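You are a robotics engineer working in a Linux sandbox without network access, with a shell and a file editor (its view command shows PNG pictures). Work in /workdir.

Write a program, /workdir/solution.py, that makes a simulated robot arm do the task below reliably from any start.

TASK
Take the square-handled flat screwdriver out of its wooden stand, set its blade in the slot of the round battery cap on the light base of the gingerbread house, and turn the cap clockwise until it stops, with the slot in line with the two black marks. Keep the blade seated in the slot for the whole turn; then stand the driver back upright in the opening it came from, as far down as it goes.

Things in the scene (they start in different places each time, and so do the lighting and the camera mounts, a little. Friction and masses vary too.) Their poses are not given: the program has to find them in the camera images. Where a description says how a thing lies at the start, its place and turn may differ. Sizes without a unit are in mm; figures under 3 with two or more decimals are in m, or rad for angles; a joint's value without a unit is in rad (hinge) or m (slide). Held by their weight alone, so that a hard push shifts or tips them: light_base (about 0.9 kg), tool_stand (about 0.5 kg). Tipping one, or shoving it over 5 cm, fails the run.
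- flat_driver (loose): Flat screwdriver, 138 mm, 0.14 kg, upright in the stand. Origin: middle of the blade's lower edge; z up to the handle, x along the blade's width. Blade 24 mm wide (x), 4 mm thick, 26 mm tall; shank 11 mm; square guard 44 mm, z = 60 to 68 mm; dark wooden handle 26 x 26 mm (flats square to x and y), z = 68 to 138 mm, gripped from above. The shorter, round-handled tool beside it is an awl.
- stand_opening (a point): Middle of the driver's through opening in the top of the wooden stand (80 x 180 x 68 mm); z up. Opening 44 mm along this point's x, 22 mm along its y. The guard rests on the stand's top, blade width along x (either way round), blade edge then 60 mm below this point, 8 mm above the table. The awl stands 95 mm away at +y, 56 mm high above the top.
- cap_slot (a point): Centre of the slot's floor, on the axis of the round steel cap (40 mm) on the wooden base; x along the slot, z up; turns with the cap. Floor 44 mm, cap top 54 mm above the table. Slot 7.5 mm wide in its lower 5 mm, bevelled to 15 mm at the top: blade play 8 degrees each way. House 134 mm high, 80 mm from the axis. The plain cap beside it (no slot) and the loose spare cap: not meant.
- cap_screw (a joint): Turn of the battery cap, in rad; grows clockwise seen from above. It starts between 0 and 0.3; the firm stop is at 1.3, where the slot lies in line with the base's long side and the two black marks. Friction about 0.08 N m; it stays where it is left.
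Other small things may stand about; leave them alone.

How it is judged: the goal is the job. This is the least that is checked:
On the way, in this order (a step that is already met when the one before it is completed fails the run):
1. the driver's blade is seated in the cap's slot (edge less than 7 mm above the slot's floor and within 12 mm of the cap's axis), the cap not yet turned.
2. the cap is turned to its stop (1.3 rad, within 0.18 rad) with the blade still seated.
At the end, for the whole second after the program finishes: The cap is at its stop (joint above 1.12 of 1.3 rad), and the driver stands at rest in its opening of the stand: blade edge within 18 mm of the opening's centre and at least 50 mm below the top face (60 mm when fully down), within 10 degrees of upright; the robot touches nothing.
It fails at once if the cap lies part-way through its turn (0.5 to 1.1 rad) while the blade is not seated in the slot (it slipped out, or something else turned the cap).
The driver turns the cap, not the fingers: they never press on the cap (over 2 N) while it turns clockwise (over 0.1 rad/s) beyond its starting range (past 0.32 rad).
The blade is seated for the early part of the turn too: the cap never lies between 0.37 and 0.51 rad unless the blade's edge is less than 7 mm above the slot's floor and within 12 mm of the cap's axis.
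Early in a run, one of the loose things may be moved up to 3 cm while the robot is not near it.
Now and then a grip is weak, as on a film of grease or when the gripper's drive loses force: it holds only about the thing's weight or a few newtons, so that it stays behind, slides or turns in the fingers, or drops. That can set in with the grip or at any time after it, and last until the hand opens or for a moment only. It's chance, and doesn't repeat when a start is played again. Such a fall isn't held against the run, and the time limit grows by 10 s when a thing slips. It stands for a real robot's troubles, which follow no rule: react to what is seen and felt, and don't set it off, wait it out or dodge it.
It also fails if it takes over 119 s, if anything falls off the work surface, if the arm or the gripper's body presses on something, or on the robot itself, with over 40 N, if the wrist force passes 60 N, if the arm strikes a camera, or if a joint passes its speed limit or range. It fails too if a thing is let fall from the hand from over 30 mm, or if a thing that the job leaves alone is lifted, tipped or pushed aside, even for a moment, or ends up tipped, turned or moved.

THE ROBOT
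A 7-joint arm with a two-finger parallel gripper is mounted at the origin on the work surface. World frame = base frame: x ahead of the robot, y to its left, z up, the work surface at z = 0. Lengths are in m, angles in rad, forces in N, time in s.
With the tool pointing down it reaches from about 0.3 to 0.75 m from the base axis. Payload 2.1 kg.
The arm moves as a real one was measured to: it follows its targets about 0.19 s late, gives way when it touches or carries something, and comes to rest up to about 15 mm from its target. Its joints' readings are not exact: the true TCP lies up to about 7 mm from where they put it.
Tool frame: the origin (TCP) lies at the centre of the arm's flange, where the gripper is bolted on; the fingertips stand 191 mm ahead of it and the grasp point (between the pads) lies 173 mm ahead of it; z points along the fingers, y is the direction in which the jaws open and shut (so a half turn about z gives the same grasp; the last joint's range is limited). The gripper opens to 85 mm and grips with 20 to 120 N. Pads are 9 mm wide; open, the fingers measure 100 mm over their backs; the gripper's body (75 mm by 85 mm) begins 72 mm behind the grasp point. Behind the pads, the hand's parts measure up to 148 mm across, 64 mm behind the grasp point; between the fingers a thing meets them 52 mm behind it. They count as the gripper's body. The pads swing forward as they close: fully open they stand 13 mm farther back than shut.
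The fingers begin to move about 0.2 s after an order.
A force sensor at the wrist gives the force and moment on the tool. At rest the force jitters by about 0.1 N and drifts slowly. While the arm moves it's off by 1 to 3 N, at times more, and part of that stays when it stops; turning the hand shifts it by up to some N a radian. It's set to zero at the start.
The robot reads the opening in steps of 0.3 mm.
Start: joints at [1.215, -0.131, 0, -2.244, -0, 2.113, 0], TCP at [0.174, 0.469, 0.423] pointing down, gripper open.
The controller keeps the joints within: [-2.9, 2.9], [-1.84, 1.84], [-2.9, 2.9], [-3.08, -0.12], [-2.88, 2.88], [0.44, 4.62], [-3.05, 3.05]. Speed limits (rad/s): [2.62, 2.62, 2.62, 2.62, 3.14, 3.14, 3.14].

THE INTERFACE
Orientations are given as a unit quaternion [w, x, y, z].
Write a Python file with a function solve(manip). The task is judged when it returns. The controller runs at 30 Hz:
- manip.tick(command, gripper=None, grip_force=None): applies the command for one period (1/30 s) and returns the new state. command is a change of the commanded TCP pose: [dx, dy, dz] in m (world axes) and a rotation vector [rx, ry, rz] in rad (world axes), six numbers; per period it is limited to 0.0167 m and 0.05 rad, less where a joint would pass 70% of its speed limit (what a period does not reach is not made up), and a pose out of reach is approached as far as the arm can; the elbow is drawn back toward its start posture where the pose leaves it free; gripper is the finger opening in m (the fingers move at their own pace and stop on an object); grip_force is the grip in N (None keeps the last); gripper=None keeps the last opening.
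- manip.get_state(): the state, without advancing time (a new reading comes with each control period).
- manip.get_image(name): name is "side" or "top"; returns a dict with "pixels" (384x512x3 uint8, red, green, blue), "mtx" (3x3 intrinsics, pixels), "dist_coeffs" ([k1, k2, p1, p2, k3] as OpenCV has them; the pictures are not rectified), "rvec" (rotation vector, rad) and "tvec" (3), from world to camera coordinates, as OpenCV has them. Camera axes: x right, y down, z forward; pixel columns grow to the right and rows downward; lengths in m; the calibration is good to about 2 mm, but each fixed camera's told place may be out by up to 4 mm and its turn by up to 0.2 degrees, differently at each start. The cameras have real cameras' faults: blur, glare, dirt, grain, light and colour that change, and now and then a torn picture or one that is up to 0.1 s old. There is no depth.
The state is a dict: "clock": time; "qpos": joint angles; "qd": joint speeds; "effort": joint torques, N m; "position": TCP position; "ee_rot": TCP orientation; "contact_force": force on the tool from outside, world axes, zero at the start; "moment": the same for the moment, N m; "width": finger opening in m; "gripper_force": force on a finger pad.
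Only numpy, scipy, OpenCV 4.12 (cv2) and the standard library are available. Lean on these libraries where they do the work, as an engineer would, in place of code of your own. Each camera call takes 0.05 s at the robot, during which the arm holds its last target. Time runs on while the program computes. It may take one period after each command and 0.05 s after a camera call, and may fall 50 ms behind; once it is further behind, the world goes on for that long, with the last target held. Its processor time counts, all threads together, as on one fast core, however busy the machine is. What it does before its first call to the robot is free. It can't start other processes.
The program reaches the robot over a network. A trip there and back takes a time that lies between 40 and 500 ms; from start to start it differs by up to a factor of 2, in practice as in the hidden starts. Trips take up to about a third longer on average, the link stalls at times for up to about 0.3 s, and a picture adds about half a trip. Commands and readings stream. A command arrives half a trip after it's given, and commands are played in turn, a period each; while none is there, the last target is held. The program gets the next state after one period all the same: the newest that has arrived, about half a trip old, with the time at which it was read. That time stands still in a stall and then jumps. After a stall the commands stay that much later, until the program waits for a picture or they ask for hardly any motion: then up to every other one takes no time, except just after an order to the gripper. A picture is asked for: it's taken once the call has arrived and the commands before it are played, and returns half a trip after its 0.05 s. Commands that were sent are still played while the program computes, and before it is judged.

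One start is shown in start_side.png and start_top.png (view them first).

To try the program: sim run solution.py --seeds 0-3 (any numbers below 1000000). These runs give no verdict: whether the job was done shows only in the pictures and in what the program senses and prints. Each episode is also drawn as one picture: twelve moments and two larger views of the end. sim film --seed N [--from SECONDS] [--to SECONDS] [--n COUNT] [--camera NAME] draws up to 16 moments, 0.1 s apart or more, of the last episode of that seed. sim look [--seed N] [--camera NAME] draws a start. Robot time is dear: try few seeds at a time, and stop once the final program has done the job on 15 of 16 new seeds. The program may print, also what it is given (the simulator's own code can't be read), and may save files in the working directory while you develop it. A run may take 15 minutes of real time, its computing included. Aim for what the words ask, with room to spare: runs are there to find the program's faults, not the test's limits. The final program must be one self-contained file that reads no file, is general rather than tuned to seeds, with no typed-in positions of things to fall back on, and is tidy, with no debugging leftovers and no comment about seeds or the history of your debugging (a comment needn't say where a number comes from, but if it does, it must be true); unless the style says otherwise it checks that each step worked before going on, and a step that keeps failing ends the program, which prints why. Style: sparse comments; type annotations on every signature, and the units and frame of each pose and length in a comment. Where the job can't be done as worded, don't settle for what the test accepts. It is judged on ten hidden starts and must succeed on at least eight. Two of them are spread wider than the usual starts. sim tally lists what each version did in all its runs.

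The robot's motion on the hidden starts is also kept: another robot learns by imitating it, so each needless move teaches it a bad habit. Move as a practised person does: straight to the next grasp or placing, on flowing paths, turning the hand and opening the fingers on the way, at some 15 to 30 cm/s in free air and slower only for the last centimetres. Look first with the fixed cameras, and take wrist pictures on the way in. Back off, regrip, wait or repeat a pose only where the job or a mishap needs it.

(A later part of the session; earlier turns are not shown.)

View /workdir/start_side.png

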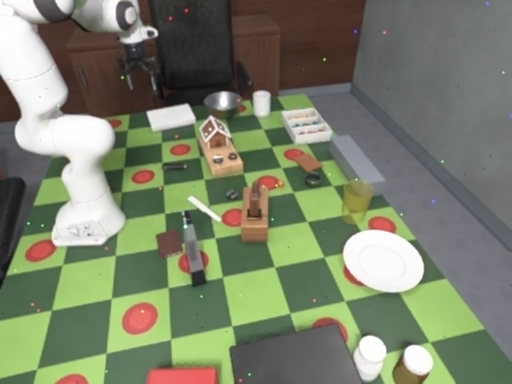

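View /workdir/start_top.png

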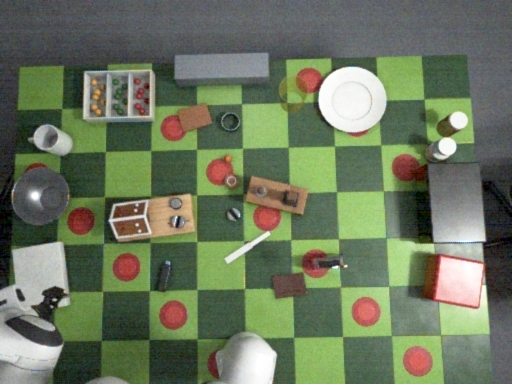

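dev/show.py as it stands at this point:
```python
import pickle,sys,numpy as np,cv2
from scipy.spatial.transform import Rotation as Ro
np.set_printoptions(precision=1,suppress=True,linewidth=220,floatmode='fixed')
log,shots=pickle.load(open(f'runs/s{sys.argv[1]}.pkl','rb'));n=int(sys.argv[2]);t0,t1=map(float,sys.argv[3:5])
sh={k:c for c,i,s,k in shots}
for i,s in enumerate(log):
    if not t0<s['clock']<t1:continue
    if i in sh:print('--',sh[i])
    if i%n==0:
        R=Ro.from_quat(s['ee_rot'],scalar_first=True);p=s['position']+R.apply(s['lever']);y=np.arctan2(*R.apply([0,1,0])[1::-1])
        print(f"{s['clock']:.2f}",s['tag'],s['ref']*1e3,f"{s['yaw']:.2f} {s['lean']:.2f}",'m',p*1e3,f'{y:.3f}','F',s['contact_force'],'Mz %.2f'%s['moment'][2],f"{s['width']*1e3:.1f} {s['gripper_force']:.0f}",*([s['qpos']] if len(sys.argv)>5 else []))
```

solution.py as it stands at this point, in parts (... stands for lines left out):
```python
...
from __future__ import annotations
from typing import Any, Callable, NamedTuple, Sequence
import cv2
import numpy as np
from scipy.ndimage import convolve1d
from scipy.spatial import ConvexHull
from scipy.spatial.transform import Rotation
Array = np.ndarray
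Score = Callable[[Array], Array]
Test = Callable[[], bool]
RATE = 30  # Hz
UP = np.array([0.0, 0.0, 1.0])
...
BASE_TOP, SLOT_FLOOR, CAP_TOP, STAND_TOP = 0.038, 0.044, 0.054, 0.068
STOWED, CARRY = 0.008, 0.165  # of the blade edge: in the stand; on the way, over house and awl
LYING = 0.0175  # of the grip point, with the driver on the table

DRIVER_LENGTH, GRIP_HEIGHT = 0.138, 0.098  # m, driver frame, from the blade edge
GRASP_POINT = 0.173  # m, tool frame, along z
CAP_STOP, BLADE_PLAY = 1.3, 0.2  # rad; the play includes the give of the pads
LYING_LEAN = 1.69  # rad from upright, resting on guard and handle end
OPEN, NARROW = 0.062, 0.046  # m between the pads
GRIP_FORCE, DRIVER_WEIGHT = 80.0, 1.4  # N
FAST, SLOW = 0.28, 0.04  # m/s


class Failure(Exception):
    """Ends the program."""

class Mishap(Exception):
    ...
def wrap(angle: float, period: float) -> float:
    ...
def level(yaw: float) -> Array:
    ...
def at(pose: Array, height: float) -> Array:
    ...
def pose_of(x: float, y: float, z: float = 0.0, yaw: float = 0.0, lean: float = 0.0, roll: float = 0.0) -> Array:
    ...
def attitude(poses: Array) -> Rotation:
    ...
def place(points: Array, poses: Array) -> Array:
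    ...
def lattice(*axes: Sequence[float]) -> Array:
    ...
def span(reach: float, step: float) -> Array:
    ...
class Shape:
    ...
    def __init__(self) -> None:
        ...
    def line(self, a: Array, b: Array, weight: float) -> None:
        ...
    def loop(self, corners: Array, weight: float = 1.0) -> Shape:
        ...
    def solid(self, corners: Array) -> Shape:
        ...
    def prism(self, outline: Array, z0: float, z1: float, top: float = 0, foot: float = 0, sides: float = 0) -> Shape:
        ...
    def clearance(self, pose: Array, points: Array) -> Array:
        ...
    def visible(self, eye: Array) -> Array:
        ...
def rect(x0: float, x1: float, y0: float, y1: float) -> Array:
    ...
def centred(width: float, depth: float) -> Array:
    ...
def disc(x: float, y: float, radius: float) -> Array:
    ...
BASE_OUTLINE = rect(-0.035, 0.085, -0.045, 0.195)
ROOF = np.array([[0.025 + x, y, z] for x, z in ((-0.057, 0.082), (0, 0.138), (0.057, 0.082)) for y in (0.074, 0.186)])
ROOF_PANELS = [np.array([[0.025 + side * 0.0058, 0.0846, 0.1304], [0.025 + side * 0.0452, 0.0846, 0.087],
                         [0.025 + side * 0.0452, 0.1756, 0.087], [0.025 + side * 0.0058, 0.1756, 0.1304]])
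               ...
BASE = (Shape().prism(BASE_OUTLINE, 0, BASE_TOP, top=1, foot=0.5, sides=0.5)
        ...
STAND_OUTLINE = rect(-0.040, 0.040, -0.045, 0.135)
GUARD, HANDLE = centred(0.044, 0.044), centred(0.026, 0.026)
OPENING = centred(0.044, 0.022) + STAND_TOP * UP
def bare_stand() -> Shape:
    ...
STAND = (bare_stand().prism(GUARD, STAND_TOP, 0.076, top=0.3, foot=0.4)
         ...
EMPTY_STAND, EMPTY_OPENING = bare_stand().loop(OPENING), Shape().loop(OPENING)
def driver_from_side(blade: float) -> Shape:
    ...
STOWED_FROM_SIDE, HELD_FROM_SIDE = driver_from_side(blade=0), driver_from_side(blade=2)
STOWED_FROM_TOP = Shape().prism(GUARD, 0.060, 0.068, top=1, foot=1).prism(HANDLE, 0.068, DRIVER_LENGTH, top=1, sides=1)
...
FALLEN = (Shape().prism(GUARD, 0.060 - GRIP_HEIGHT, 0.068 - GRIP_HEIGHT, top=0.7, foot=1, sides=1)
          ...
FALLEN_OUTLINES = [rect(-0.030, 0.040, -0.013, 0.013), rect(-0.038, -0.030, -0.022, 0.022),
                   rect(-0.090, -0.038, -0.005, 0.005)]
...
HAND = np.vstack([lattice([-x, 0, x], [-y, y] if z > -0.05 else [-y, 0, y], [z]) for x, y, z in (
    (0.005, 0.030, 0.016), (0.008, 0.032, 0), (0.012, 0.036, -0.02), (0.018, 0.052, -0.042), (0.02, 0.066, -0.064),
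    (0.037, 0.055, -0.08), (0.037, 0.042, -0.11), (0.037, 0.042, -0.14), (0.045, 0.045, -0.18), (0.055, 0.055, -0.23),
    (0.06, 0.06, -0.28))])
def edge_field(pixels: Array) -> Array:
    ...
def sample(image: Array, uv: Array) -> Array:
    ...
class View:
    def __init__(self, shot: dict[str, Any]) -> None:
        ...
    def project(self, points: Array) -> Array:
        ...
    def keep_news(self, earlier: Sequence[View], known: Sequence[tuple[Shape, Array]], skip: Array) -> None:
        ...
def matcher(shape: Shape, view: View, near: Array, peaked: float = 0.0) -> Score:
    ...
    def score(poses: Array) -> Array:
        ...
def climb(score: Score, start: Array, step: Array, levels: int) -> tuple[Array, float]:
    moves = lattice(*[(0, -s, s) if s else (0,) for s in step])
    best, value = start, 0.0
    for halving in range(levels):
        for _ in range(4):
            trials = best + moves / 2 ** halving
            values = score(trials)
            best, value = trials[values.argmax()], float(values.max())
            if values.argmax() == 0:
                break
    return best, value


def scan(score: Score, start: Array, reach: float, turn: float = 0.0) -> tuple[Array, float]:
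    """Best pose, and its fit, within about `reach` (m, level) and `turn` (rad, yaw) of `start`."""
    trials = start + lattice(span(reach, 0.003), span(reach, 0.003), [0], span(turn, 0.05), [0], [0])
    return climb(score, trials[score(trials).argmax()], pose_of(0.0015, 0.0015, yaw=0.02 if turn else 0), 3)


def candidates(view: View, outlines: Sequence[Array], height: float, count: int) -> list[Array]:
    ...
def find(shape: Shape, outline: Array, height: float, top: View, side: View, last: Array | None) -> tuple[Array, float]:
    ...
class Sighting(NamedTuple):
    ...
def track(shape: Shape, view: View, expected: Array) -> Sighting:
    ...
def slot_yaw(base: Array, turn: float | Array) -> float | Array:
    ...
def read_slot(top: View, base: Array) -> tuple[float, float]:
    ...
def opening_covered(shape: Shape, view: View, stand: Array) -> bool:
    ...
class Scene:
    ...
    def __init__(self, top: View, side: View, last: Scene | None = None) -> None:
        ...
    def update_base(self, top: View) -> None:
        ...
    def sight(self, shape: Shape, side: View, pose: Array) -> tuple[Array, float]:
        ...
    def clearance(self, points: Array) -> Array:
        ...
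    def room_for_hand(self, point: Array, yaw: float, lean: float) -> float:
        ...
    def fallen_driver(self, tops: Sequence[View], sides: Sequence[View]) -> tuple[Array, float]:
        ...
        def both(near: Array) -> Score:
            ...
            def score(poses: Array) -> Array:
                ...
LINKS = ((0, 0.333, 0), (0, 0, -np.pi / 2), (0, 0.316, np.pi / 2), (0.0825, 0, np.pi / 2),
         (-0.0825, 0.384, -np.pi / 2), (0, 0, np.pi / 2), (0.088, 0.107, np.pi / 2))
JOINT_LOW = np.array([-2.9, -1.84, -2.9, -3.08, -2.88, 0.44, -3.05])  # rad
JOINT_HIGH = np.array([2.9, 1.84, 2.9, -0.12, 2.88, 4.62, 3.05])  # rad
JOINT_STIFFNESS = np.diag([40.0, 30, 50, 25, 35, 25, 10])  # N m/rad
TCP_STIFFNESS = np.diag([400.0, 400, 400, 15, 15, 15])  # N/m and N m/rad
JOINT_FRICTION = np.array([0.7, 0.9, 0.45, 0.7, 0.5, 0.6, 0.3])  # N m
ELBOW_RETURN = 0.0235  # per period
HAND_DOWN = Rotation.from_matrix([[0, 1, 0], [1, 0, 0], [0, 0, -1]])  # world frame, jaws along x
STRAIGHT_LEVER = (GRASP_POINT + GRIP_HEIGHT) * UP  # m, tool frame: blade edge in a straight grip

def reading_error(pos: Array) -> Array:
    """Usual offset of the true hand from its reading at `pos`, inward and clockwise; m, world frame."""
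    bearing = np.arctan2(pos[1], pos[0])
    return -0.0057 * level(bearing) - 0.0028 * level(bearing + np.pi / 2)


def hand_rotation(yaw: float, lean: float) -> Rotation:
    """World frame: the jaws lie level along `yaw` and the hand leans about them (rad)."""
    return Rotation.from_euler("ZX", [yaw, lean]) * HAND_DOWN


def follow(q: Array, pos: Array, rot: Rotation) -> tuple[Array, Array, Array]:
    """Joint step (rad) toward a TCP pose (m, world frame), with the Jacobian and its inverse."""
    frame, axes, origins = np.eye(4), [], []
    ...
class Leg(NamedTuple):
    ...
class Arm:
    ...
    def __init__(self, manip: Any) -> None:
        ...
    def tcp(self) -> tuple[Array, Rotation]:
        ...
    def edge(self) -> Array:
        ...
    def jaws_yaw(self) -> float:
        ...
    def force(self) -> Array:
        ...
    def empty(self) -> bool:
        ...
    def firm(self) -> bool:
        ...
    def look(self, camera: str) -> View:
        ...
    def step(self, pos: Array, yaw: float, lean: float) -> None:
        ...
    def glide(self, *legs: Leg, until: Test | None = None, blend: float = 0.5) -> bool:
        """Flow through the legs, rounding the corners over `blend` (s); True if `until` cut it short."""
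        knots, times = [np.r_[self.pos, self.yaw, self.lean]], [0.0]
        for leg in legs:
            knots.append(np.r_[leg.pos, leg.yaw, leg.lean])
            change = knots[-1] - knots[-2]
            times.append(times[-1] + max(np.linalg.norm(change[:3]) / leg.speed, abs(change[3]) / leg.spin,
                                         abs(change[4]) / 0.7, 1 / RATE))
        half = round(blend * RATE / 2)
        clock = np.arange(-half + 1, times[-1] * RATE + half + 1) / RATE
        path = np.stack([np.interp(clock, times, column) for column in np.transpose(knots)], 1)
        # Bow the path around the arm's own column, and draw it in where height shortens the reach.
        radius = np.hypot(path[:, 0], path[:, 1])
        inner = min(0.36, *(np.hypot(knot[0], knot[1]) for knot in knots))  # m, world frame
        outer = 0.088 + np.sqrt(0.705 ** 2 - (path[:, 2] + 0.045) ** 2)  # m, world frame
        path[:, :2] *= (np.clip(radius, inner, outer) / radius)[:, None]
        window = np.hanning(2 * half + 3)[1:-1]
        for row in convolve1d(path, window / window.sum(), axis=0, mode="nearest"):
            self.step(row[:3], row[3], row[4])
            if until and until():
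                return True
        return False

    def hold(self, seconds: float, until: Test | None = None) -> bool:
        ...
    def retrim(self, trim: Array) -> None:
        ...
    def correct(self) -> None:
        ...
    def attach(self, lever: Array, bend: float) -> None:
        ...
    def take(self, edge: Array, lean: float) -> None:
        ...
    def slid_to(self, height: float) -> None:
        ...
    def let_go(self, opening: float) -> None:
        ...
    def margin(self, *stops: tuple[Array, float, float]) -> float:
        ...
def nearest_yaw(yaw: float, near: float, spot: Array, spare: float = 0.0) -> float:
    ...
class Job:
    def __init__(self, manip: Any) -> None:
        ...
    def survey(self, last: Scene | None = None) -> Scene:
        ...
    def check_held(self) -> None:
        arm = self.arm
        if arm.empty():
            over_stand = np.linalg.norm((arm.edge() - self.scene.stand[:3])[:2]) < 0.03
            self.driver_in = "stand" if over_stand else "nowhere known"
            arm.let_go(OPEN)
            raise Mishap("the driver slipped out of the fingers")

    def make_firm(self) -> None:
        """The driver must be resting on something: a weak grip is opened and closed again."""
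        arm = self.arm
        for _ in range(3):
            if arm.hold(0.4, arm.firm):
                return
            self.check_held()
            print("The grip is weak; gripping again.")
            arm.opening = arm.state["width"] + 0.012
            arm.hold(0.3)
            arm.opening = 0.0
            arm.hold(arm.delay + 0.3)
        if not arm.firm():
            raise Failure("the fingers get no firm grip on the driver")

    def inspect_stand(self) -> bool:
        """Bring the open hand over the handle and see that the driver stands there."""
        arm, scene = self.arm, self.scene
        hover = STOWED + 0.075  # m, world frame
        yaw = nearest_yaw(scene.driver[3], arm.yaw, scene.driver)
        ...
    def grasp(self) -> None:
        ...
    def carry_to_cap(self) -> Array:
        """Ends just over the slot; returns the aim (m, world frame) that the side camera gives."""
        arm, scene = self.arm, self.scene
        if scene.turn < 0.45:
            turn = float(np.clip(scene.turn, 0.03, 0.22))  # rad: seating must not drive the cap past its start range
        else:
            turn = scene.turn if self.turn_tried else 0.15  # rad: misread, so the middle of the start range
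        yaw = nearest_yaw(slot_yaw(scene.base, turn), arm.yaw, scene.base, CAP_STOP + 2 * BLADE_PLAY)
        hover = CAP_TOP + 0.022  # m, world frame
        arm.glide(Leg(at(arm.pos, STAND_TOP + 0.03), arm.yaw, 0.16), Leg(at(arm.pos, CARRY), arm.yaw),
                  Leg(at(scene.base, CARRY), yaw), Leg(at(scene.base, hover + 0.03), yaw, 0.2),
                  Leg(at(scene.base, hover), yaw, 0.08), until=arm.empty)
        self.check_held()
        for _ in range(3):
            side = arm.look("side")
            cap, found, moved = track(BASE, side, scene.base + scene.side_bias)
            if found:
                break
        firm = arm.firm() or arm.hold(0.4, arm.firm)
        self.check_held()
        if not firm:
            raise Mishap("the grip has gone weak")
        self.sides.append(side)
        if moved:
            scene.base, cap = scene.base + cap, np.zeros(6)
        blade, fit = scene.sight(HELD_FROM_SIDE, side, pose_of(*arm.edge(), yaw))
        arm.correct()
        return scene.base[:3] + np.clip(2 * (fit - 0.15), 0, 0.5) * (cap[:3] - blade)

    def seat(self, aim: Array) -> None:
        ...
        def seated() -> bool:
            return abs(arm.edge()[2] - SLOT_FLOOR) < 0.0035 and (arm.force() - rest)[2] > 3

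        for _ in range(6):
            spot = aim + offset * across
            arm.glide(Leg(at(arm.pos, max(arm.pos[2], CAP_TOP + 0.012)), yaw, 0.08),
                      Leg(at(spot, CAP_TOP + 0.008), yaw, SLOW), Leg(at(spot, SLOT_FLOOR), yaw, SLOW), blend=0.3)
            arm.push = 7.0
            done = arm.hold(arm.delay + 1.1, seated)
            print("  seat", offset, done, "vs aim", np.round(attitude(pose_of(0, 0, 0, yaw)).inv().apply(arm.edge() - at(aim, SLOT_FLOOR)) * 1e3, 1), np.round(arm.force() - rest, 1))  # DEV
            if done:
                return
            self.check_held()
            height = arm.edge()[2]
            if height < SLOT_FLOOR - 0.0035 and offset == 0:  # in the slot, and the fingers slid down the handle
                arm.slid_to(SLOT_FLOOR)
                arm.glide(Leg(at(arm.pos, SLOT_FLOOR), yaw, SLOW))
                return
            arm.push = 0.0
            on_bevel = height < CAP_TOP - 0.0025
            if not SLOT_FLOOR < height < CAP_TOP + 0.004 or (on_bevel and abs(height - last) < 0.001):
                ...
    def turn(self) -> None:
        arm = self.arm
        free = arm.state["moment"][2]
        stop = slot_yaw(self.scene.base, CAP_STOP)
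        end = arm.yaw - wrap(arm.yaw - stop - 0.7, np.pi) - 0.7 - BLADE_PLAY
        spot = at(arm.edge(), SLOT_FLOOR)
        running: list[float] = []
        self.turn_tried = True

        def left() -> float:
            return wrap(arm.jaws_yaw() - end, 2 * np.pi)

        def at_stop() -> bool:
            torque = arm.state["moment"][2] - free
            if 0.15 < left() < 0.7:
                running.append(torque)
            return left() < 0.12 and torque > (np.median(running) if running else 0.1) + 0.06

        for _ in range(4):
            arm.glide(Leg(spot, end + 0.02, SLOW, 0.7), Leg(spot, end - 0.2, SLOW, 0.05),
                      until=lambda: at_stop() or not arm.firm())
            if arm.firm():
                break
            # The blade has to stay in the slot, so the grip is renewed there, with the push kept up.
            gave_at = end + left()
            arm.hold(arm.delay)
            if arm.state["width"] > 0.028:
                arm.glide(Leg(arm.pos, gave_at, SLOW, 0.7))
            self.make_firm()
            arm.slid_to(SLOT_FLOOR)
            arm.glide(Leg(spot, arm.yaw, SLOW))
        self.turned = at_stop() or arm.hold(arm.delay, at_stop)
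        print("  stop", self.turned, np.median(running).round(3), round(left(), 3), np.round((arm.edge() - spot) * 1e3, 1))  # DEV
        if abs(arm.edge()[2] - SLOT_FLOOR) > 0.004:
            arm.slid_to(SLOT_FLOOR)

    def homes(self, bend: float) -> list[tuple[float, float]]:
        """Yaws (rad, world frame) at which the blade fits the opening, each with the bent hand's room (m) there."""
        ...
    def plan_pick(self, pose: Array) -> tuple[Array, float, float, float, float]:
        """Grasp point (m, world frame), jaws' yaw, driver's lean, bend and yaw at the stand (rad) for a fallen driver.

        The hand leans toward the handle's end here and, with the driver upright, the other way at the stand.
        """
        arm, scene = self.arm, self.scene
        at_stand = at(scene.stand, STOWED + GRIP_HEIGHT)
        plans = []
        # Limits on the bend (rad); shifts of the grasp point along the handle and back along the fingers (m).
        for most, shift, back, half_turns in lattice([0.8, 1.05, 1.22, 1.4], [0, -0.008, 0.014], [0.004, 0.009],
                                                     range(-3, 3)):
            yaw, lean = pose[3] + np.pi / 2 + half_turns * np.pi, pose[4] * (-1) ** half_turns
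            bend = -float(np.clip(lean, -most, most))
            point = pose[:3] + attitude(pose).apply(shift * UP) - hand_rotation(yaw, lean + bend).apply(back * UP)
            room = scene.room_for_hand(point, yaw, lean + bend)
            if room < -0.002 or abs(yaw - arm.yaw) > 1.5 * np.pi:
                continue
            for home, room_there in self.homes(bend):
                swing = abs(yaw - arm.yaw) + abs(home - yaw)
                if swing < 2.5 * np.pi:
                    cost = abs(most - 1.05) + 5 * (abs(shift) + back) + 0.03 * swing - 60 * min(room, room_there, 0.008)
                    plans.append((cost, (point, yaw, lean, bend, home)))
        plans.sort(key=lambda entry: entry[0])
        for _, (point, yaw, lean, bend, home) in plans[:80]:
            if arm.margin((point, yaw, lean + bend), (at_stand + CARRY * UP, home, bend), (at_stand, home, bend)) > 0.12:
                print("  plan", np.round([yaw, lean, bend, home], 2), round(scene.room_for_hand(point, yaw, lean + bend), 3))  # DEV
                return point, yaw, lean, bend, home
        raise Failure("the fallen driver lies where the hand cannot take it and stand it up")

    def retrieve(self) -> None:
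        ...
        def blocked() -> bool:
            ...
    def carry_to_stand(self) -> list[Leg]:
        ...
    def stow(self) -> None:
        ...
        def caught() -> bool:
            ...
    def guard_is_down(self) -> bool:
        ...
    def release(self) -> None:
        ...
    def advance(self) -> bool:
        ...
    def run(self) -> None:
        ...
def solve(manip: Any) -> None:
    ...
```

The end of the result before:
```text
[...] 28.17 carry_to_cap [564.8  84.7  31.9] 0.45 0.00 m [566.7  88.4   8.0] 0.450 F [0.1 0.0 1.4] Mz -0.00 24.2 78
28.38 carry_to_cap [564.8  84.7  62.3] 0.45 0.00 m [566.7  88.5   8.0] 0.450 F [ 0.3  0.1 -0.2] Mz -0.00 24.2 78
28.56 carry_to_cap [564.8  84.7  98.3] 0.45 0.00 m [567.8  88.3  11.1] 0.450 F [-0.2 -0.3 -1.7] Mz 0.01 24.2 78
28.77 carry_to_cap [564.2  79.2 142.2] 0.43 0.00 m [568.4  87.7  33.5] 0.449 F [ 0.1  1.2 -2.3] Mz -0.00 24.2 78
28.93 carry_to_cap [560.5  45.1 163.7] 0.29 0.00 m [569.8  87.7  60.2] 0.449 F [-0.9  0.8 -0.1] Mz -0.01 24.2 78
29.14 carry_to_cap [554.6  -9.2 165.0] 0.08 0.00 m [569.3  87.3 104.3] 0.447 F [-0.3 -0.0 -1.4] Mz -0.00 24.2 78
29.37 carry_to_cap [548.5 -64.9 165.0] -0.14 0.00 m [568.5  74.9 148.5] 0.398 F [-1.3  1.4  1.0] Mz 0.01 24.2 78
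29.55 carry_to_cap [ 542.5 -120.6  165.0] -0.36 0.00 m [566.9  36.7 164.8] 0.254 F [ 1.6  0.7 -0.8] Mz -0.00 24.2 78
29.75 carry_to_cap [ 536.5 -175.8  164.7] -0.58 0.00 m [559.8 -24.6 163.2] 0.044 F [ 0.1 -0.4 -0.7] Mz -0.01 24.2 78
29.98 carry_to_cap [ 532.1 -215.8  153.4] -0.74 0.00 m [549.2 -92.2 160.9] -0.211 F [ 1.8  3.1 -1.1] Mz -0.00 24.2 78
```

```bash
cd /workdir && python dev/show.py 28 6 30 48 | head -120; cat dev/wrap.py; cat dev/t7.py; cat dev/t8.py
```

```text
30.18 carry_to_cap [ 531.1 -225.0  122.1] -0.77 0.00 m [ 540.2 -144.0  161.7] -0.421 F [-0.6  0.5  0.3] Mz -0.00 24.2 78
30.35 carry_to_cap [ 531.1 -225.1   96.3] -0.77 0.00 m [ 534.3 -190.0  161.3] -0.601 F [-1.1 -0.7  2.1] Mz -0.01 24.2 78
30.56 carry_to_cap [ 531.1 -225.1   81.7] -0.77 0.00 m [ 530.2 -224.8  146.5] -0.732 F [ 0.1 -1.8  3.5] Mz -0.01 24.2 78
30.77 carry_to_cap [ 531.1 -225.1   76.3] -0.77 0.00 m [ 533.6 -229.6  110.3] -0.759 F [-0.4  0.1  0.7] Mz -0.00 24.2 78
-- side
31.52 seat [ 527.2 -226.6   70.9] -0.77 0.00 m [ 533.6 -226.2   70.9] -0.758 F [-0.1 -0.2 -1.0] Mz -0.00 24.2 78
31.67 seat [ 528.9 -226.1   67.3] -0.77 0.00 m [ 533.7 -226.1   70.9] -0.758 F [-0.0 -0.2 -0.9] Mz -0.01 24.2 78
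31.93 seat [ 531.2 -225.4   59.9] -0.77 0.00 m [ 533.7 -225.9   70.9] -0.758 F [ 0.1 -0.3 -0.9] Mz 0.00 24.2 78
32.12 seat [ 531.3 -225.3   51.9] -0.77 0.00 m [ 533.9 -225.7   70.8] -0.758 F [-0.1 -0.2 -0.8] Mz -0.00 24.2 78
32.33 seat [ 531.3 -225.3   44.9] -0.77 0.00 m [ 535.5 -224.8   69.5] -0.763 F [-0.3  0.0 -0.3] Mz -0.01 24.2 78
32.53 seat [ 531.3 -225.3   44.0] -0.77 0.00 m [ 538.0 -223.4   62.4] -0.767 F [ 0.3  0.2 -0.9] Mz -0.01 24.2 78
32.74 seat [ 531.3 -225.3   44.0] -0.77 0.00 m [ 538.7 -223.5   52.9] -0.768 F [ 0.1 -0.2 -1.6] Mz -0.01 24.2 78
32.94 seat [ 531.3 -225.3   44.0] -0.77 0.00 m [ 538.0 -223.5   45.6] -0.769 F [ 0.0 -0.3 -1.1] Mz -0.01 24.2 78
33.14 turn [ 531.3 -225.3   44.0] -0.77 0.00 m [ 537.6 -223.1   43.8] -0.770 F [-0.7 -0.0  6.3] Mz 0.00 24.2 79
33.33 turn [ 531.3 -225.3   44.0] -0.82 0.00 m [ 537.6 -223.0   43.7] -0.771 F [-1.1 -0.2  8.5] Mz -0.01 24.2 79
33.54 turn [ 531.3 -225.1   44.0] -0.94 0.00 m [ 537.6 -223.0   43.6] -0.772 F [-0.9 -0.2  9.1] Mz 0.00 24.2 79
33.72 turn [ 531.3 -225.0   44.0] -1.08 0.00 m [ 537.7 -223.0   43.6] -0.775 F [-1.1 -0.2  9.0] Mz -0.00 24.2 79
33.88 turn [ 531.3 -224.8   44.0] -1.22 0.00 m [ 538.0 -223.0   43.7] -0.805 F [0.3 0.5 7.0] Mz 0.00 24.2 79
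34.13 turn [ 531.2 -224.6   44.0] -1.36 0.00 m [ 537.7 -223.3   43.7] -0.938 F [-2.2 -2.0  7.5] Mz 0.05 24.2 79
34.34 turn [ 531.2 -224.4   44.0] -1.50 0.00 m [ 537.5 -223.5   43.7] -1.076 F [-0.5 -2.3  5.5] Mz 0.10 24.2 79
34.52 turn [ 531.2 -224.3   44.0] -1.64 0.00 m [ 537.4 -223.4   43.7] -1.203 F [ 0.3 -2.0  4.8] Mz 0.10 24.2 79
34.74 turn [ 531.2 -224.1   44.0] -1.78 0.00 m [ 537.5 -223.2   43.8] -1.353 F [ 0.8 -1.8  4.4] Mz 0.09 24.2 79
34.94 turn [ 531.1 -223.9   44.0] -1.92 0.00 m [ 537.9 -223.2   43.8] -1.491 F [ 0.8 -0.8  4.4] Mz 0.09 24.2 79
35.10 turn [ 531.1 -223.8   44.0] -2.06 0.00 m [ 538.1 -223.3   43.7] -1.601 F [ 0.6 -0.9  4.6] Mz 0.10 24.2 79
35.31 turn [ 531.1 -223.6   44.0] -2.17 0.00 m [ 538.4 -223.4   43.7] -1.746 F [ 2.1 -0.9  4.9] Mz 0.09 24.2 79
35.49 turn [ 531.1 -223.6   44.0] -2.22 0.00 m [ 538.6 -223.5   43.8] -1.874 F [ 0.7 -0.8  3.6] Mz 0.09 24.2 79
35.74 turn [ 531.1 -223.6   44.0] -2.23 0.00 m [ 538.8 -223.6   43.8] -2.047 F [ 0.7 -0.4  4.2] Mz 0.09 24.2 79
35.94 turn [ 531.1 -223.6   44.0] -2.24 0.00 m [ 538.8 -223.6   43.8] -2.154 F [ 1.6 -1.3  4.4] Mz 0.08 24.2 79
36.12 turn [ 531.1 -223.6   44.0] -2.25 0.00 m [ 538.9 -223.6   43.8] -2.198 F [ 1.1 -1.4  4.0] Mz 0.08 24.2 79
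36.34 turn [ 531.1 -223.6   44.0] -2.26 0.00 m [ 538.9 -223.6   43.8] -2.219 F [ 0.8 -1.4  4.6] Mz 0.08 24.2 79
36.53 turn [ 531.1 -223.6   44.0] -2.27 0.00 m [ 538.9 -223.6   43.8] -2.230 F [ 1.1 -1.2  4.4] Mz 0.08 24.2 79
36.72 turn [ 531.1 -223.6   44.0] -2.28 0.00 m [ 538.8 -223.6   43.8] -2.240 F [ 1.1 -1.1  4.5] Mz 0.08 24.2 79
36.93 turn [ 531.1 -223.6   44.0] -2.29 0.00 m [ 538.9 -223.7   43.7] -2.252 F [ 0.9 -0.6  5.5] Mz 0.08 24.2 79
37.13 turn [ 531.1 -223.6   44.0] -2.30 0.00 m [ 539.0 -223.7   43.7] -2.262 F [ 0.5 -0.7  5.7] Mz 0.14 24.2 79
37.33 stow [ 529.0 -221.3   46.2] -2.30 0.00 m [ 539.0 -223.7   43.7] -2.271 F [ 0.3 -0.9  6.3] Mz 0.18 24.2 79
37.50 stow [ 529.0 -221.3   46.2] -2.26 0.00 m [ 539.1 -223.7   43.7] -2.278 F [-0.2 -0.7  6.9] Mz 0.21 24.2 79
37.74 stow [ 529.0 -221.3   48.9] -2.17 0.00 m [ 539.2 -223.6   43.7] -2.290 F [-0.8 -0.3  6.5] Mz 0.25 24.2 79
37.94 stow [ 529.0 -221.3   63.7] -2.13 0.00 m [ 539.4 -223.3   43.9] -2.290 F [-1.6 -0.1  2.4] Mz 0.20 24.2 79
38.13 stow [ 529.0 -221.3  102.7] -2.13 0.00 m [ 539.5 -223.2   44.0] -2.251 F [-1.8 -0.4  0.3] Mz 0.04 24.2 79
38.34 stow [ 529.5 -217.0  148.5] -2.09 0.00 m [ 540.5 -221.5   45.6] -2.172 F [-0.5  0.4 -1.4] Mz -0.01 24.2 78
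38.52 stow [ 531.6 -198.3  164.5] -1.93 0.00 m [ 540.4 -220.5   57.5] -2.138 F [ 0.4  1.0 -2.1] Mz -0.01 24.2 78
38.73 stow [ 534.5 -172.3  165.0] -1.72 0.00 m [ 540.8 -220.2   98.8] -2.129 F [ 0.9  0.4 -0.7] Mz -0.01 24.2 78
38.88 stow [ 537.4 -146.0  165.0] -1.50 0.00 m [ 541.9 -218.1  135.6] -2.103 F [-1.7 -0.4 -0.4] Mz -0.01 24.2 78
39.14 stow [ 540.3 -119.8  165.0] -1.28 0.00 m [ 546.1 -195.3  170.5] -1.916 F [0.2 0.7 0.2] Mz -0.01 24.2 78
39.33 stow [543.2 -93.5 165.0] -1.06 0.00 m [ 547.7 -167.7  166.8] -1.716 F [ 0.1 -0.3 -1.8] Mz -0.01 24.2 78
39.52 stow [546.2 -67.2 165.0] -0.84 0.00 m [ 549.0 -140.7  163.2] -1.507 F [ 0.9 -1.6  0.2] Mz -0.01 24.2 78
39.71 stow [549.1 -41.0 165.0] -0.62 0.00 m [ 551.8 -116.5  163.4] -1.306 F [-1.3  0.9  0.0] Mz -0.01 24.2 78
39.94 stow [552.0 -14.7 165.0] -0.40 0.00 m [554.6 -85.4 164.1] -1.050 F [ 1.8 -0.7 -0.5] Mz -0.01 24.2 78
40.13 stow [555.0  11.5 165.0] -0.18 0.00 m [556.8 -59.7 164.1] -0.839 F [ 0.4 -1.0 -0.8] Mz -0.01 24.2 78
40.34 stow [557.9  37.8 165.0] 0.04 0.00 m [559.3 -31.9 164.1] -0.610 F [-0.7 -0.2 -1.3] Mz -0.01 24.2 78
40.54 stow [560.8  63.8 164.6] 0.26 0.00 m [560.6  -5.4 164.2] -0.391 F [-0.2 -0.2 -2.4] Mz -0.01 24.2 78
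40.74 stow [562.8  82.1 152.5] 0.42 0.00 m [561.5  20.9 164.4] -0.171 F [-1.6 -0.4 -0.6] Mz -0.01 24.2 78
40.93 stow [563.3  86.0 118.9] 0.45 0.00 m [564.2  46.2 164.6] 0.040 F [-0.1  1.7  0.8] Mz -0.00 24.2 78
41.14 stow [563.3  86.0  88.6] 0.45 0.00 m [566.7  73.1 163.3] 0.260 F [-2.6  0.1 -0.7] Mz 0.00 24.2 78
41.31 stow [563.3  86.0  73.1] 0.45 0.00 m [568.6  88.5 155.2] 0.382 F [ 0.1 -0.1 -0.9] Mz -0.01 24.2 78
41.50 stow [563.3  86.0  61.1] 0.45 0.00 m [572.6  94.1 126.6] 0.432 F [ 1.2 -0.1 -1.1] Mz 0.01 24.2 78
41.73 stow [563.3  86.0  49.1] 0.45 0.00 m [570.9  92.0  85.6] 0.437 F [ 0.7 -0.6 -1.4] Mz -0.00 24.2 78
41.91 stow [563.3  86.0  37.1] 0.45 0.00 m [570.3  91.5  69.0] 0.438 F [-0.3  0.8 -1.2] Mz 0.00 24.2 78
42.14 stow [563.3  86.0  25.1] 0.45 0.00 m [570.8  91.8  58.6] 0.440 F [ 0.4  0.4 -2.1] Mz -0.00 24.2 78
42.33 stow [563.3  86.0  13.3] 0.45 0.00 m [570.6  91.7  48.1] 0.440 F [ 0.7  0.0 -1.0] Mz 0.00 24.2 78
42.54 stow [563.3  86.0   5.5] 0.45 0.00 m [570.3  91.5  35.2] 0.441 F [-0.2 -0.4 -0.6] Mz -0.01 24.2 78
42.73 stow [563.3  86.0   4.0] 0.45 0.00 m [570.3  91.4  23.5] 0.441 F [-0.7  0.7 -0.9] Mz -0.01 24.2 78
42.93 stow [563.3  86.0   4.0] 0.45 0.00 m [570.1  91.4  11.9] 0.441 F [ 0.2 -0.2 -1.3] Mz -0.00 24.2 78
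43.13 release [562.6  87.4  -2.3] 0.45 -0.00 m [570.7  93.0   1.7] 0.442 F [-0.4 -0.1  2.0] Mz -0.01 24.2 79
43.34 inspect_stand [562.6  87.4  -2.1] 0.45 -0.00 m [570.9  92.9   1.7] 0.443 F [-0.7  0.1  2.2] Mz 0.00 24.2 79
43.51 inspect_stand [562.6  87.4   6.6] 0.45 -0.00 m [571.0  92.8   1.7] 0.443 F [-0.7  0.2  2.4] Mz 0.01 24.2 79
43.67 inspect_stand [562.6  87.4  37.8] 0.45 -0.00 m [570.3  92.5   0.3] 0.443 F [-0.3  0.1  0.1] Mz 0.00 37.8 0
43.90 inspect_stand [562.6  87.4  71.2] 0.45 -0.00 m [569.1  91.6  -3.4] 0.445 F [ 0.2  0.4 -0.2] Mz -0.00 62.0 0
44.08 inspect_stand [562.6  87.4  82.6] 0.45 -0.00 m [570.2  91.1  -1.5] 0.448 F [-0.4 -0.3 -0.2] Mz -0.01 62.0 0

import pickle as _pk, sys as _sys
_solve = solve
class _Rec:
    def __init__(s, m): s.m = m; s.log = []; s.shots = []
    def get_state(s): return s.m.get_state()
    def _ctx(s):
        f = _sys._getframe(2); names = []; arm = None
        while f:
            o = f.f_locals.get('self')
            if type(o).__name__ == 'Arm': arm = o
            if type(o).__name__ == 'Job': names.append(f.f_code.co_name)
            f = f.f_back
        return dict(tag=names[0] if names else '', ref=arm.pos.copy(), yaw=arm.yaw, lean=arm.lean, bend=arm.bend, lever=arm.lever.copy(),
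                    trim=arm.trim.copy(), cp=arm.sent[0].copy(), cR=arm.sent[1].as_quat(), qref=arm.q.copy(), sliding=arm.sliding.copy(), push=arm.push, opening=arm.opening, delay=arm.delay)
    def tick(s, c, **k):
        st = s.m.tick(c, **k); s.log.append(dict(st, **s._ctx())); return st
    def get_image(s, n):
        i = s.m.get_image(n); s.shots.append((n, i, dict(s.m.get_state(), **s._ctx()), len(s.log))); return i
def _verdict(r):
    top,side=View(r.m.get_image('top')),View(r.m.get_image('side'));sc=Scene(View(r.shots[0][1]),View(r.shots[1][1]))
    b,f=scan(matcher(BASE,top,sc.base,.5),sc.base,.045,.15);print('END base yaw',round(b[3]-sc.base[3],3),'fit',round(f,2),'slot',np.round(read_slot(top,b),2))
def solve(manip):
    r = _Rec(manip)
    try:
        _solve(r)
        _verdict(r)
    finally:
        n = 'runs/r%d.pkl' % (int(r.shots[0][1]['pixels'].sum()) % 1000000)
        _pk.dump((r.log, r.shots), open(n, 'wb')); print('LOG', n)
import pickle,sys,time;sys.path.insert(0,'.')
from solution import *
import solution
solution.print=lambda *a:print(*a) if 'plan' in str(a[0]) else None
np.set_printoptions(precision=3,suppress=True,linewidth=220,floatmode='fixed')
o=[]
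class M:
    def get_state(s):return st
for seed in sys.argv[1:]:
    log,shots=pickle.load(open(f'runs/s{seed}.pkl','rb'))
    V=[View(i) for c,i,s,k in shots];sc0=Scene(V[0],V[1]);sc0.update_base(V[3]);t=time.time()
    k=[n for n,x in enumerate(shots) if x[0]=='top' and n>4 and x[2]['position'][1]>.4][0];st=shots[k+1][2]
    sc=Scene(V[k],V[k+1],sc0)
    p,f=sc.fallen_driver([V[0],V[3]],[V[1]]);print(seed,p,round(f,2),round(sc.fit,2),round(time.time()-t,2))
    j=Job.__new__(Job);j.arm=Arm(M());j.scene=sc;j.blade_yaw=np.pi/2-p[5];t=time.time()
    try:j.plan_pick(p)
    except Failure as e:print(e)
    print('   t',round(time.time()-t,2))
    col=[]
    for v,b in((sc.top,sc.top_bias),(sc.side,sc.side_bias)):
        im=cv2.resize(v.pixels[...,::-1],None,fx=4,fy=4,interpolation=2);q=p+b
        pts=FALLEN.points[FALLEN.visible(attitude(q).inv().apply(v.eye-q[:3]))]
        for x in v.project(place(pts,q[None])[0]):cv2.circle(im,tuple(((x+.5)*4-.5).round().astype(int)),1,(0,255,255),-1)
        u=v.project(q[:3]).astype(int)*4+300;col.append(cv2.copyMakeBorder(im,300,300,300,300,0)[u[1]-130:u[1]+130,u[0]-125:u[0]+125])
    o.append(np.vstack(col))
cv2.imwrite('/tmp/a.png',np.hstack(o))
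import pickle,sys,time;sys.path.insert(0,'.')
from solution import *
np.set_printoptions(precision=2,suppress=True,linewidth=220,floatmode='fixed')
def mk(gt,gf,gs,ht,hs):
    s=Shape();s.prism(square(0.044), 0.060, 0.068, top=gt, foot=gf, sides=gs);s.prism(square(0.026), 0.068, DRIVER_LENGTH, top=ht, sides=hs);return s
E=Shape();E.loop(np.c_[rect(-.022,.022,-.011,.011),[.06]*4],1)
SH=[STOWED_DRIVER,mk(0,.5,1,.3,1),mk(1,1,0,0,0),E]
R={}
for seed in [1,2,3,4,5,6,12,13,14,15,16,17]:
    log,shots=pickle.load(open(f'runs/s{seed}.pkl','rb'))
    V=[View(i) for c,i,s,k in shots];sc=Scene(V[0],V[1])
    for n,((c,i,s,k),v) in enumerate(zip(shots,V)):
        absent=s['tag']=='seat' or (seed>=12 and n>=5)
        if not absent and (s['width']<.05 or (c=='top' and n>0)):continue
        p=sc.stand+pose_of(0,0,STOWED)+(sc.top_bias if c=='top' else sc.side_bias)
        R.setdefault((c,absent),[]).append([scan(matcher(sh,v,p),p,0 if sh is E else .006)[1] for sh in SH])
for s in range(120):
    d=pickle.load(open(f'data/l{s}.pkl','rb'));t,v=View(d['top'][0]),View(d['side'][0]);sc=Scene(t,v)
    for c,w,b in(('top',t,sc.top_bias),('side',v,sc.side_bias)):
        p=sc.stand+pose_of(0,0,STOWED)+b;R.setdefault((c,'looks'),[]).append([scan(matcher(sh,w,p),p,0 if sh is E else .006)[1] for sh in SH])
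for k,v in R.items():
    v=np.array(v);v=np.c_[v,v[:,0]-v[:,3],v[:,2]-v[:,3]];print(k,len(v));print(np.percentile(v,[0,5,50,95,100],axis=0))
```

```bash
cd /workdir && cp solution.py dev/v_ctx1.py && python - <<'EOF'
s=open('solution.py').read()
def rep(a,b):
    global s
    assert s.count(a)==1,(s.count(a),a)
    s=s.replace(a,b)

rep('''def hand_rotation(yaw: float, lean: float) -> Rotation:
    """World frame: the jaws lie level along `yaw` and the hand leans about them (rad)."""
    return Rotation.from_euler("ZX", [yaw, lean]) * HAND_DOWN''','''def hand_rotation(yaw: float | Array, lean: float | Array) -> Rotation:
    """World frame: the jaws lie level along `yaw` and the hand leans about them (rad)."""
    return Rotation.from_euler("ZX", np.transpose([yaw, lean])) * HAND_DOWN''')
rep('''        radius = np.hypot(path[:, 0], path[:, 1])
        inner = min(0.36, *(np.hypot(knot[0], knot[1]) for knot in knots))  # m, world frame
        outer = 0.088 + np.sqrt(0.705 ** 2 - (path[:, 2] + 0.045) ** 2)  # m, world frame
        path[:, :2] *= (np.clip(radius, inner, outer) / radius)[:, None]
''','''        inner = min(0.36, *(np.hypot(knot[0], knot[1]) for knot in knots))  # m, world frame
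        path[:, :2] *= np.maximum(inner / np.hypot(path[:, 0], path[:, 1]), 1)[:, None]
        wrist = path[:, :3] - hand_rotation(path[:, 3], path[:, 4] + self.bend).apply(self.lever + 0.107 * UP)
        outer = 0.088 + np.sqrt(0.705 ** 2 - (wrist[:, 2] - 0.333) ** 2)  # m, world frame
        path[:, :2] += wrist[:, :2] * np.minimum(outer / np.hypot(wrist[:, 0], wrist[:, 1]) - 1, 0)[:, None]
''')
rep('''GRIP_FORCE, DRIVER_WEIGHT = 80.0, 1.4  # N''','''GRIP_FORCE, SEAT_FORCE, DRIVER_WEIGHT = 80.0, 7.0, 1.4  # N''')
rep('''    def make_firm(self) -> None:
        """The driver must be resting on something: a weak grip is opened and closed again."""
        arm = self.arm
        for _ in range(3):
            if arm.hold(0.4, arm.firm):
                return
            self.check_held()
            print("The grip is weak; gripping again.")
            arm.opening = arm.state["width"] + 0.012
            arm.hold(0.3)
            arm.opening = 0.0
            arm.hold(arm.delay + 0.3)
        if not arm.firm():
            raise Failure("the fingers get no firm grip on the driver")
''','''    def regrip(self) -> None:
        """The driver must be resting on something."""
        arm = self.arm
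        self.check_held()
        print("The grip is weak; gripping again.")
        arm.opening = arm.state["width"] + 0.010
        arm.hold(0.2)
        arm.opening = 0.0
        arm.hold(arm.delay + 0.3)

    def make_firm(self) -> None:
        for _ in range(3):
            if self.arm.hold(0.4, self.arm.firm):
                return
            self.regrip()
        if not self.arm.firm():
            raise Failure("the fingers get no firm grip on the driver")

    def regrip_in_slot(self) -> None:
        """The hand bears down on the driver, which keeps it upright while the fingers let go."""
        arm = self.arm
        arm.push = 1.6 * SEAT_FORCE
        arm.hold(0.5)
        self.regrip()
        self.make_firm()
        arm.slid_to(SLOT_FLOOR)
        arm.push = SEAT_FORCE
        arm.glide(Leg(at(arm.pos, SLOT_FLOOR), arm.yaw, SLOW), blend=0.3)
''')
rep('''        firm = arm.firm() or arm.hold(0.4, arm.firm)
        self.check_held()
        if not firm:
            raise Mishap("the grip has gone weak")
''','''        self.check_held()
''')
rep('''            arm.push = 7.0
''','''            arm.push = SEAT_FORCE
''')
rep('''            if done:
                return
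            self.check_held()
            height = arm.edge()[2]
            if height < SLOT_FLOOR - 0.0035 and offset == 0:  # in the slot, and the fingers slid down the handle
                arm.slid_to(SLOT_FLOOR)
                arm.glide(Leg(at(arm.pos, SLOT_FLOOR), yaw, SLOW))
                return
''','''            if done and arm.firm():
                return
            self.check_held()
            height = arm.edge()[2]
            if done or height < SLOT_FLOOR:  # in the slot, but the grip is weak or the fingers slid down the handle
                self.regrip_in_slot()
                return
''')
rep('''            if not SLOT_FLOOR < height < CAP_TOP + 0.004 or (on_bevel and abs(height - last) < 0.001):''',
'''            if height > CAP_TOP + 0.004 or (on_bevel and abs(height - last) < 0.001):''')
rep('''        for _ in range(4):
            arm.glide(Leg(spot, end + 0.02, SLOW, 0.7), Leg(spot, end - 0.2, SLOW, 0.05),
                      until=lambda: at_stop() or not arm.firm())
            if arm.firm():
                break
            # The blade has to stay in the slot, so the grip is renewed there, with the push kept up.
            gave_at = end + left()
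            arm.hold(arm.delay)
            if arm.state["width"] > 0.028:
                arm.glide(Leg(arm.pos, gave_at, SLOW, 0.7))
            self.make_firm()
            arm.slid_to(SLOT_FLOOR)
            arm.glide(Leg(spot, arm.yaw, SLOW))
        self.turned = at_stop() or arm.hold(arm.delay, at_stop)
''','''        def pried_open() -> bool:
            return arm.state["width"] > 0.028

        for _ in range(4):
            height = arm.edge()[2]  # m, world frame
            arm.glide(Leg(spot, end + 0.02, SLOW, 0.7), Leg(spot, end - 0.2, SLOW, 0.05),
                      until=lambda: at_stop() or pried_open() or arm.empty())
            if not pried_open():
                break
            arm.glide(Leg(spot, end + left() + 0.15, SLOW), blend=0.3)  # square to the handle again
            self.regrip_in_slot()
        self.check_held()
        self.turned = at_stop() or arm.hold(arm.delay, at_stop)
''')
rep('''        if abs(arm.edge()[2] - SLOT_FLOOR) > 0.004:
            arm.slid_to(SLOT_FLOOR)
''','''        if not arm.firm() or arm.edge()[2] < min(height, SLOT_FLOOR) - 0.003:
            self.regrip_in_slot()
''')
rep('''        for _, (point, yaw, lean, bend, home) in plans[:80]:
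            if arm.margin((point, yaw, lean + bend), (at_stand + CARRY * UP, home, bend), (at_stand, home, bend)) > 0.12:
''','''        tried = set()
        for _, (point, yaw, lean, bend, home) in plans:
            if (yaw, bend, home) in tried:
                continue
            tried.add((yaw, bend, home))
            way = (point, yaw, lean + bend), (at_stand + CARRY * UP, home, bend), (at_stand, home, bend)
            if arm.margin(*way) > 0.12:
''')
open('solution.py','w').write(s)
EOF
cat > dev/i_weak.py <<'EOF'

# dev only: low grip force from mid-turn until the hand opens
_step=Arm.step;_I={'on':None}
def _istep(self,pos,yaw,lean):
    import sys
    if _I['on'] is None and sys._getframe(2).f_code.co_name=='turn':
        _I['n']=_I.get('n',0)+1
        if _I['n']>30:_I['on']=True;print('INJECT',self.state['clock'])
    if _I['on'] and self.opening>0:_I['on']=False
    real=self.manip
    if _I['on']:
        class P:
            def tick(s,c,gripper,grip_force):return real.tick(c,gripper=gripper,grip_force=20.)
        self.manip=P()
    _step(self,pos,yaw,lean);self.manip=real
Arm.step=_istep
EOF
python dev/t7.py 112 113 114 115 116 117 213; python dev/show.py 30 15 30 50 | head -50
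```

```text
112 [0.298 0.016 0.017 1.859 1.660 1.571] 1.67 1.2 1.08
  plan [ 0.290 -1.660  0.800 -0.390] 0.032
   t 0.39
113 [ 0.557 -0.075  0.018  6.141  1.680  0.000] 1.04 1.13 0.91
  plan [-1.710 -1.680  1.220 -2.070] 0.009
   t 0.16
114 [ 0.571 -0.004  0.019  1.055  1.720  1.571] 1.12 1.13 1.08
  plan [-0.520 -1.720  0.800 -2.930] 0.003
   t 0.53
115 [ 0.462 -0.265  0.018  4.611  1.680  1.571] 1.46 1.06 0.86
the fallen driver lies where the hand cannot take it and stand it up
   t 0.07
116 [ 0.439 -0.028  0.028  2.412  1.370  0.000] 0.66 1.18 0.98
  plan [-2.300  1.370 -1.050 -1.210] 0.031
   t 0.28
117 [ 0.509 -0.516  0.016  6.074  1.700  0.000] 0.8 1.06 0.97
the fallen driver lies where the hand cannot take it and stand it up
   t 0.49
213 [0.482 0.076 0.063 1.279 1.770 1.571] 0.6 1.14 0.84
  plan [-0.290 -1.770  1.220 -0.490] 0.002
   t 0.13
30.50 retrieve [ 773.5 -174.3  -56.6] -1.15 0.65 m [ 778.1 -179.2  -37.9] -1.155 F [-0.2  0.1  0.5] Mz -0.01 45.9 0
30.99 retrieve [ 773.6 -174.0  -57.3] -1.15 0.65 m [ 779.1 -173.1  -52.9] -1.156 F [ 0.3  0.7 -0.2] Mz -0.02 45.9 0
31.46 retrieve [ 773.6 -174.0  -57.3] -1.15 0.65 m [ 780.0 -173.1  -55.2] -1.148 F [-0.9  1.2  1.3] Mz 0.22 28.9 1
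31.97 make_firm [ 773.6 -174.0  -57.3] -1.15 0.65 m [ 780.5 -173.3  -54.9] -1.136 F [-0.1  0.4  0.4] Mz 0.03 0.0 0
32.49 retrieve [ 773.4 -174.0  -44.9] -1.15 0.65 m [ 780.8 -173.5  -55.0] -1.134 F [-0.6  0.2  0.5] Mz 0.07 0.0 0
32.98 retrieve [ 762.1 -170.6   81.3] -1.15 0.65 m [ 781.8 -173.8  -53.5] -1.140 F [ 0.2  0.3 -0.7] Mz -0.00 19.7 0
33.50 retrieve [703.3 -99.2 123.8] -1.06 0.57 m [ 788.4 -169.7   62.0] -1.143 F [ 0.4 -0.5  0.2] Mz -0.02 62.0 0
33.99 retrieve [607.5   2.7 129.0] -0.93 0.47 m [ 741.1 -115.9  128.7] -1.076 F [-0.5  1.7  1.3] Mz -0.03 62.0 0
34.50 retrieve [511.7 104.7 134.2] -0.80 0.37 m [647.7  -8.9 128.5] -0.952 F [-1.6 -0.2 -1.1] Mz -0.01 62.0 0
35.00 retrieve [415.9 206.6 139.4] -0.67 0.26 m [541.6 101.9 134.2] -0.812 F [ 0.4 -0.9  0.7] Mz -0.01 62.0 0
35.46 retrieve [320.1 308.6 144.5] -0.55 0.16 m [446.3 197.9 138.9] -0.695 F [0.5 0.8 0.7] Mz -0.00 62.0 0
35.99 retrieve [224.3 410.5 149.7] -0.42 0.05 m [337.0 302.5 144.0] -0.565 F [-2.0 -0.1  0.7] Mz 0.00 62.0 0
36.42 retrieve [175.1 462.9 152.4] -0.36 0.00 m [252.0 386.0 150.4] -0.459 F [-0.7 -0.7 -0.3] Mz -0.00 62.0 0
-- side
38.88 retrieve [210.6 422.0 151.5] -0.39 0.04 m [171.6 474.1 151.4] -0.355 F [0.1 0.0 0.0] Mz 0.00 62.0 0
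39.23 retrieve [306.4 320.3 144.8] -0.48 0.14 m [178.4 467.8 152.2] -0.366 F [-2.0  1.7  1.0] Mz -0.01 45.9 0
39.88 retrieve [402.2 218.5 138.0] -0.57 0.24 m [268.4 377.0 146.7] -0.441 F [-1.2  2.3 -0.8] Mz 0.01 45.9 0
40.38 retrieve [498.1 116.7 131.3] -0.66 0.34 m [364.5 276.0 140.4] -0.534 F [-0.0 -2.2 -0.4] Mz -0.01 45.9 0
40.86 retrieve [593.9  14.9 124.5] -0.75 0.44 m [452.9 172.7 135.1] -0.618 F [ 0.1  0.8 -0.6] Mz -0.01 45.9 0
41.34 retrieve [689.8 -86.9 117.8] -0.85 0.54 m [541.2  74.9 131.0] -0.705 F [ 1.7 -0.0 -0.8] Mz -0.00 45.9 0
41.85 retrieve [ 754.1 -178.4  108.8] -0.93 0.63 m [635.8 -30.1 125.6] -0.801 F [ 0.7 -0.2  0.9] Mz -0.02 45.9 0
42.36 retrieve [ 762.4 -194.5   46.3] -0.95 0.65 m [ 730.1 -132.3  118.1] -0.890 F [ 0.8  0.8 -1.9] Mz -0.03 45.9 0
42.86 retrieve [ 767.5 -195.8   -8.7] -0.95 0.65 m [ 758.7 -195.4   84.9] -0.945 F [-0.5 -0.7  0.2] Mz -0.03 45.9 0
43.33 retrieve [ 767.5 -195.8   -9.6] -0.95 0.65 m [ 768.9 -193.0   14.2] -0.945 F [ 1.5 -0.5 -0.0] Mz -0.01 45.9 0
43.87 retrieve [ 767.5 -195.8   -9.6] -0.95 0.65 m [ 775.9 -194.7  -11.9] -0.949 F [0.4 0.4 0.1] Mz -0.02 45.9 0
44.34 retrieve [ 768.4 -193.3  -14.0] -0.95 0.65 m [ 777.1 -195.2   -9.9] -0.946 F [0.4 0.1 0.1] Mz -0.01 45.9 0
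44.87 retrieve [ 769.8 -188.9  -22.6] -0.95 0.65 m [ 776.7 -195.0   -9.9] -0.948 F [0.1 0.4 0.3] Mz -0.00 45.9 0
45.31 retrieve [ 772.0 -180.9  -37.9] -0.95 0.65 m [ 775.0 -191.8  -13.7] -0.940 F [0.3 0.1 0.5] Mz -0.00 45.9 0
45.80 retrieve [ 773.9 -172.8  -53.5] -0.95 0.65 m [ 777.6 -186.2  -24.8] -0.942 F [ 0.2  0.2 -0.7] Mz -0.01 45.9 0
46.35 retrieve [ 774.3 -170.8  -57.3] -0.95 0.65 m [ 784.1 -179.0  -33.1] -0.951 F [-1.2 -0.6  5.4] Mz -0.03 45.9 2
46.87 retrieve [ 774.3 -170.8  -57.3] -0.95 0.65 m [ 790.1 -175.8  -33.3] -0.954 F [-1.7 -0.7  8.9] Mz -0.03 45.9 4
47.38 retrieve [ 774.3 -170.8  -57.3] -0.95 0.65 m [ 791.2 -177.7  -34.9] -0.948 F [0.2 0.4 1.4] Mz 0.03 0.6 0
47.88 retrieve [ 774.3 -170.8  -56.7] -0.95 0.65 m [ 782.8 -171.8  -54.9] -0.938 F [ 0.3 -0.0  0.5] Mz -0.05 -0.0 0
48.27 retrieve [ 769.2 -169.7   36.0] -0.95 0.65 m [ 782.5 -171.7  -54.9] -0.939 F [0.3 0.2 0.2] Mz -0.02 -0.0 0
48.88 retrieve [ 734.1 -129.7  121.9] -0.91 0.61 m [ 786.5 -173.0  -36.8] -0.952 F [ 0.6  1.1 -3.5] Mz -0.01 47.3 0
49.35 retrieve [639.7 -28.5 127.3] -0.82 0.50 m [ 781.5 -163.5   99.9] -0.942 F [ 0.1 -0.3  2.2] Mz -0.05 62.0 0
49.86 retrieve [543.6  73.2 132.5] -0.72 0.40 m [713.8 -77.6 126.3] -0.859 F [-0.2  0.5 -1.7] Mz -0.00 62.0 0
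```

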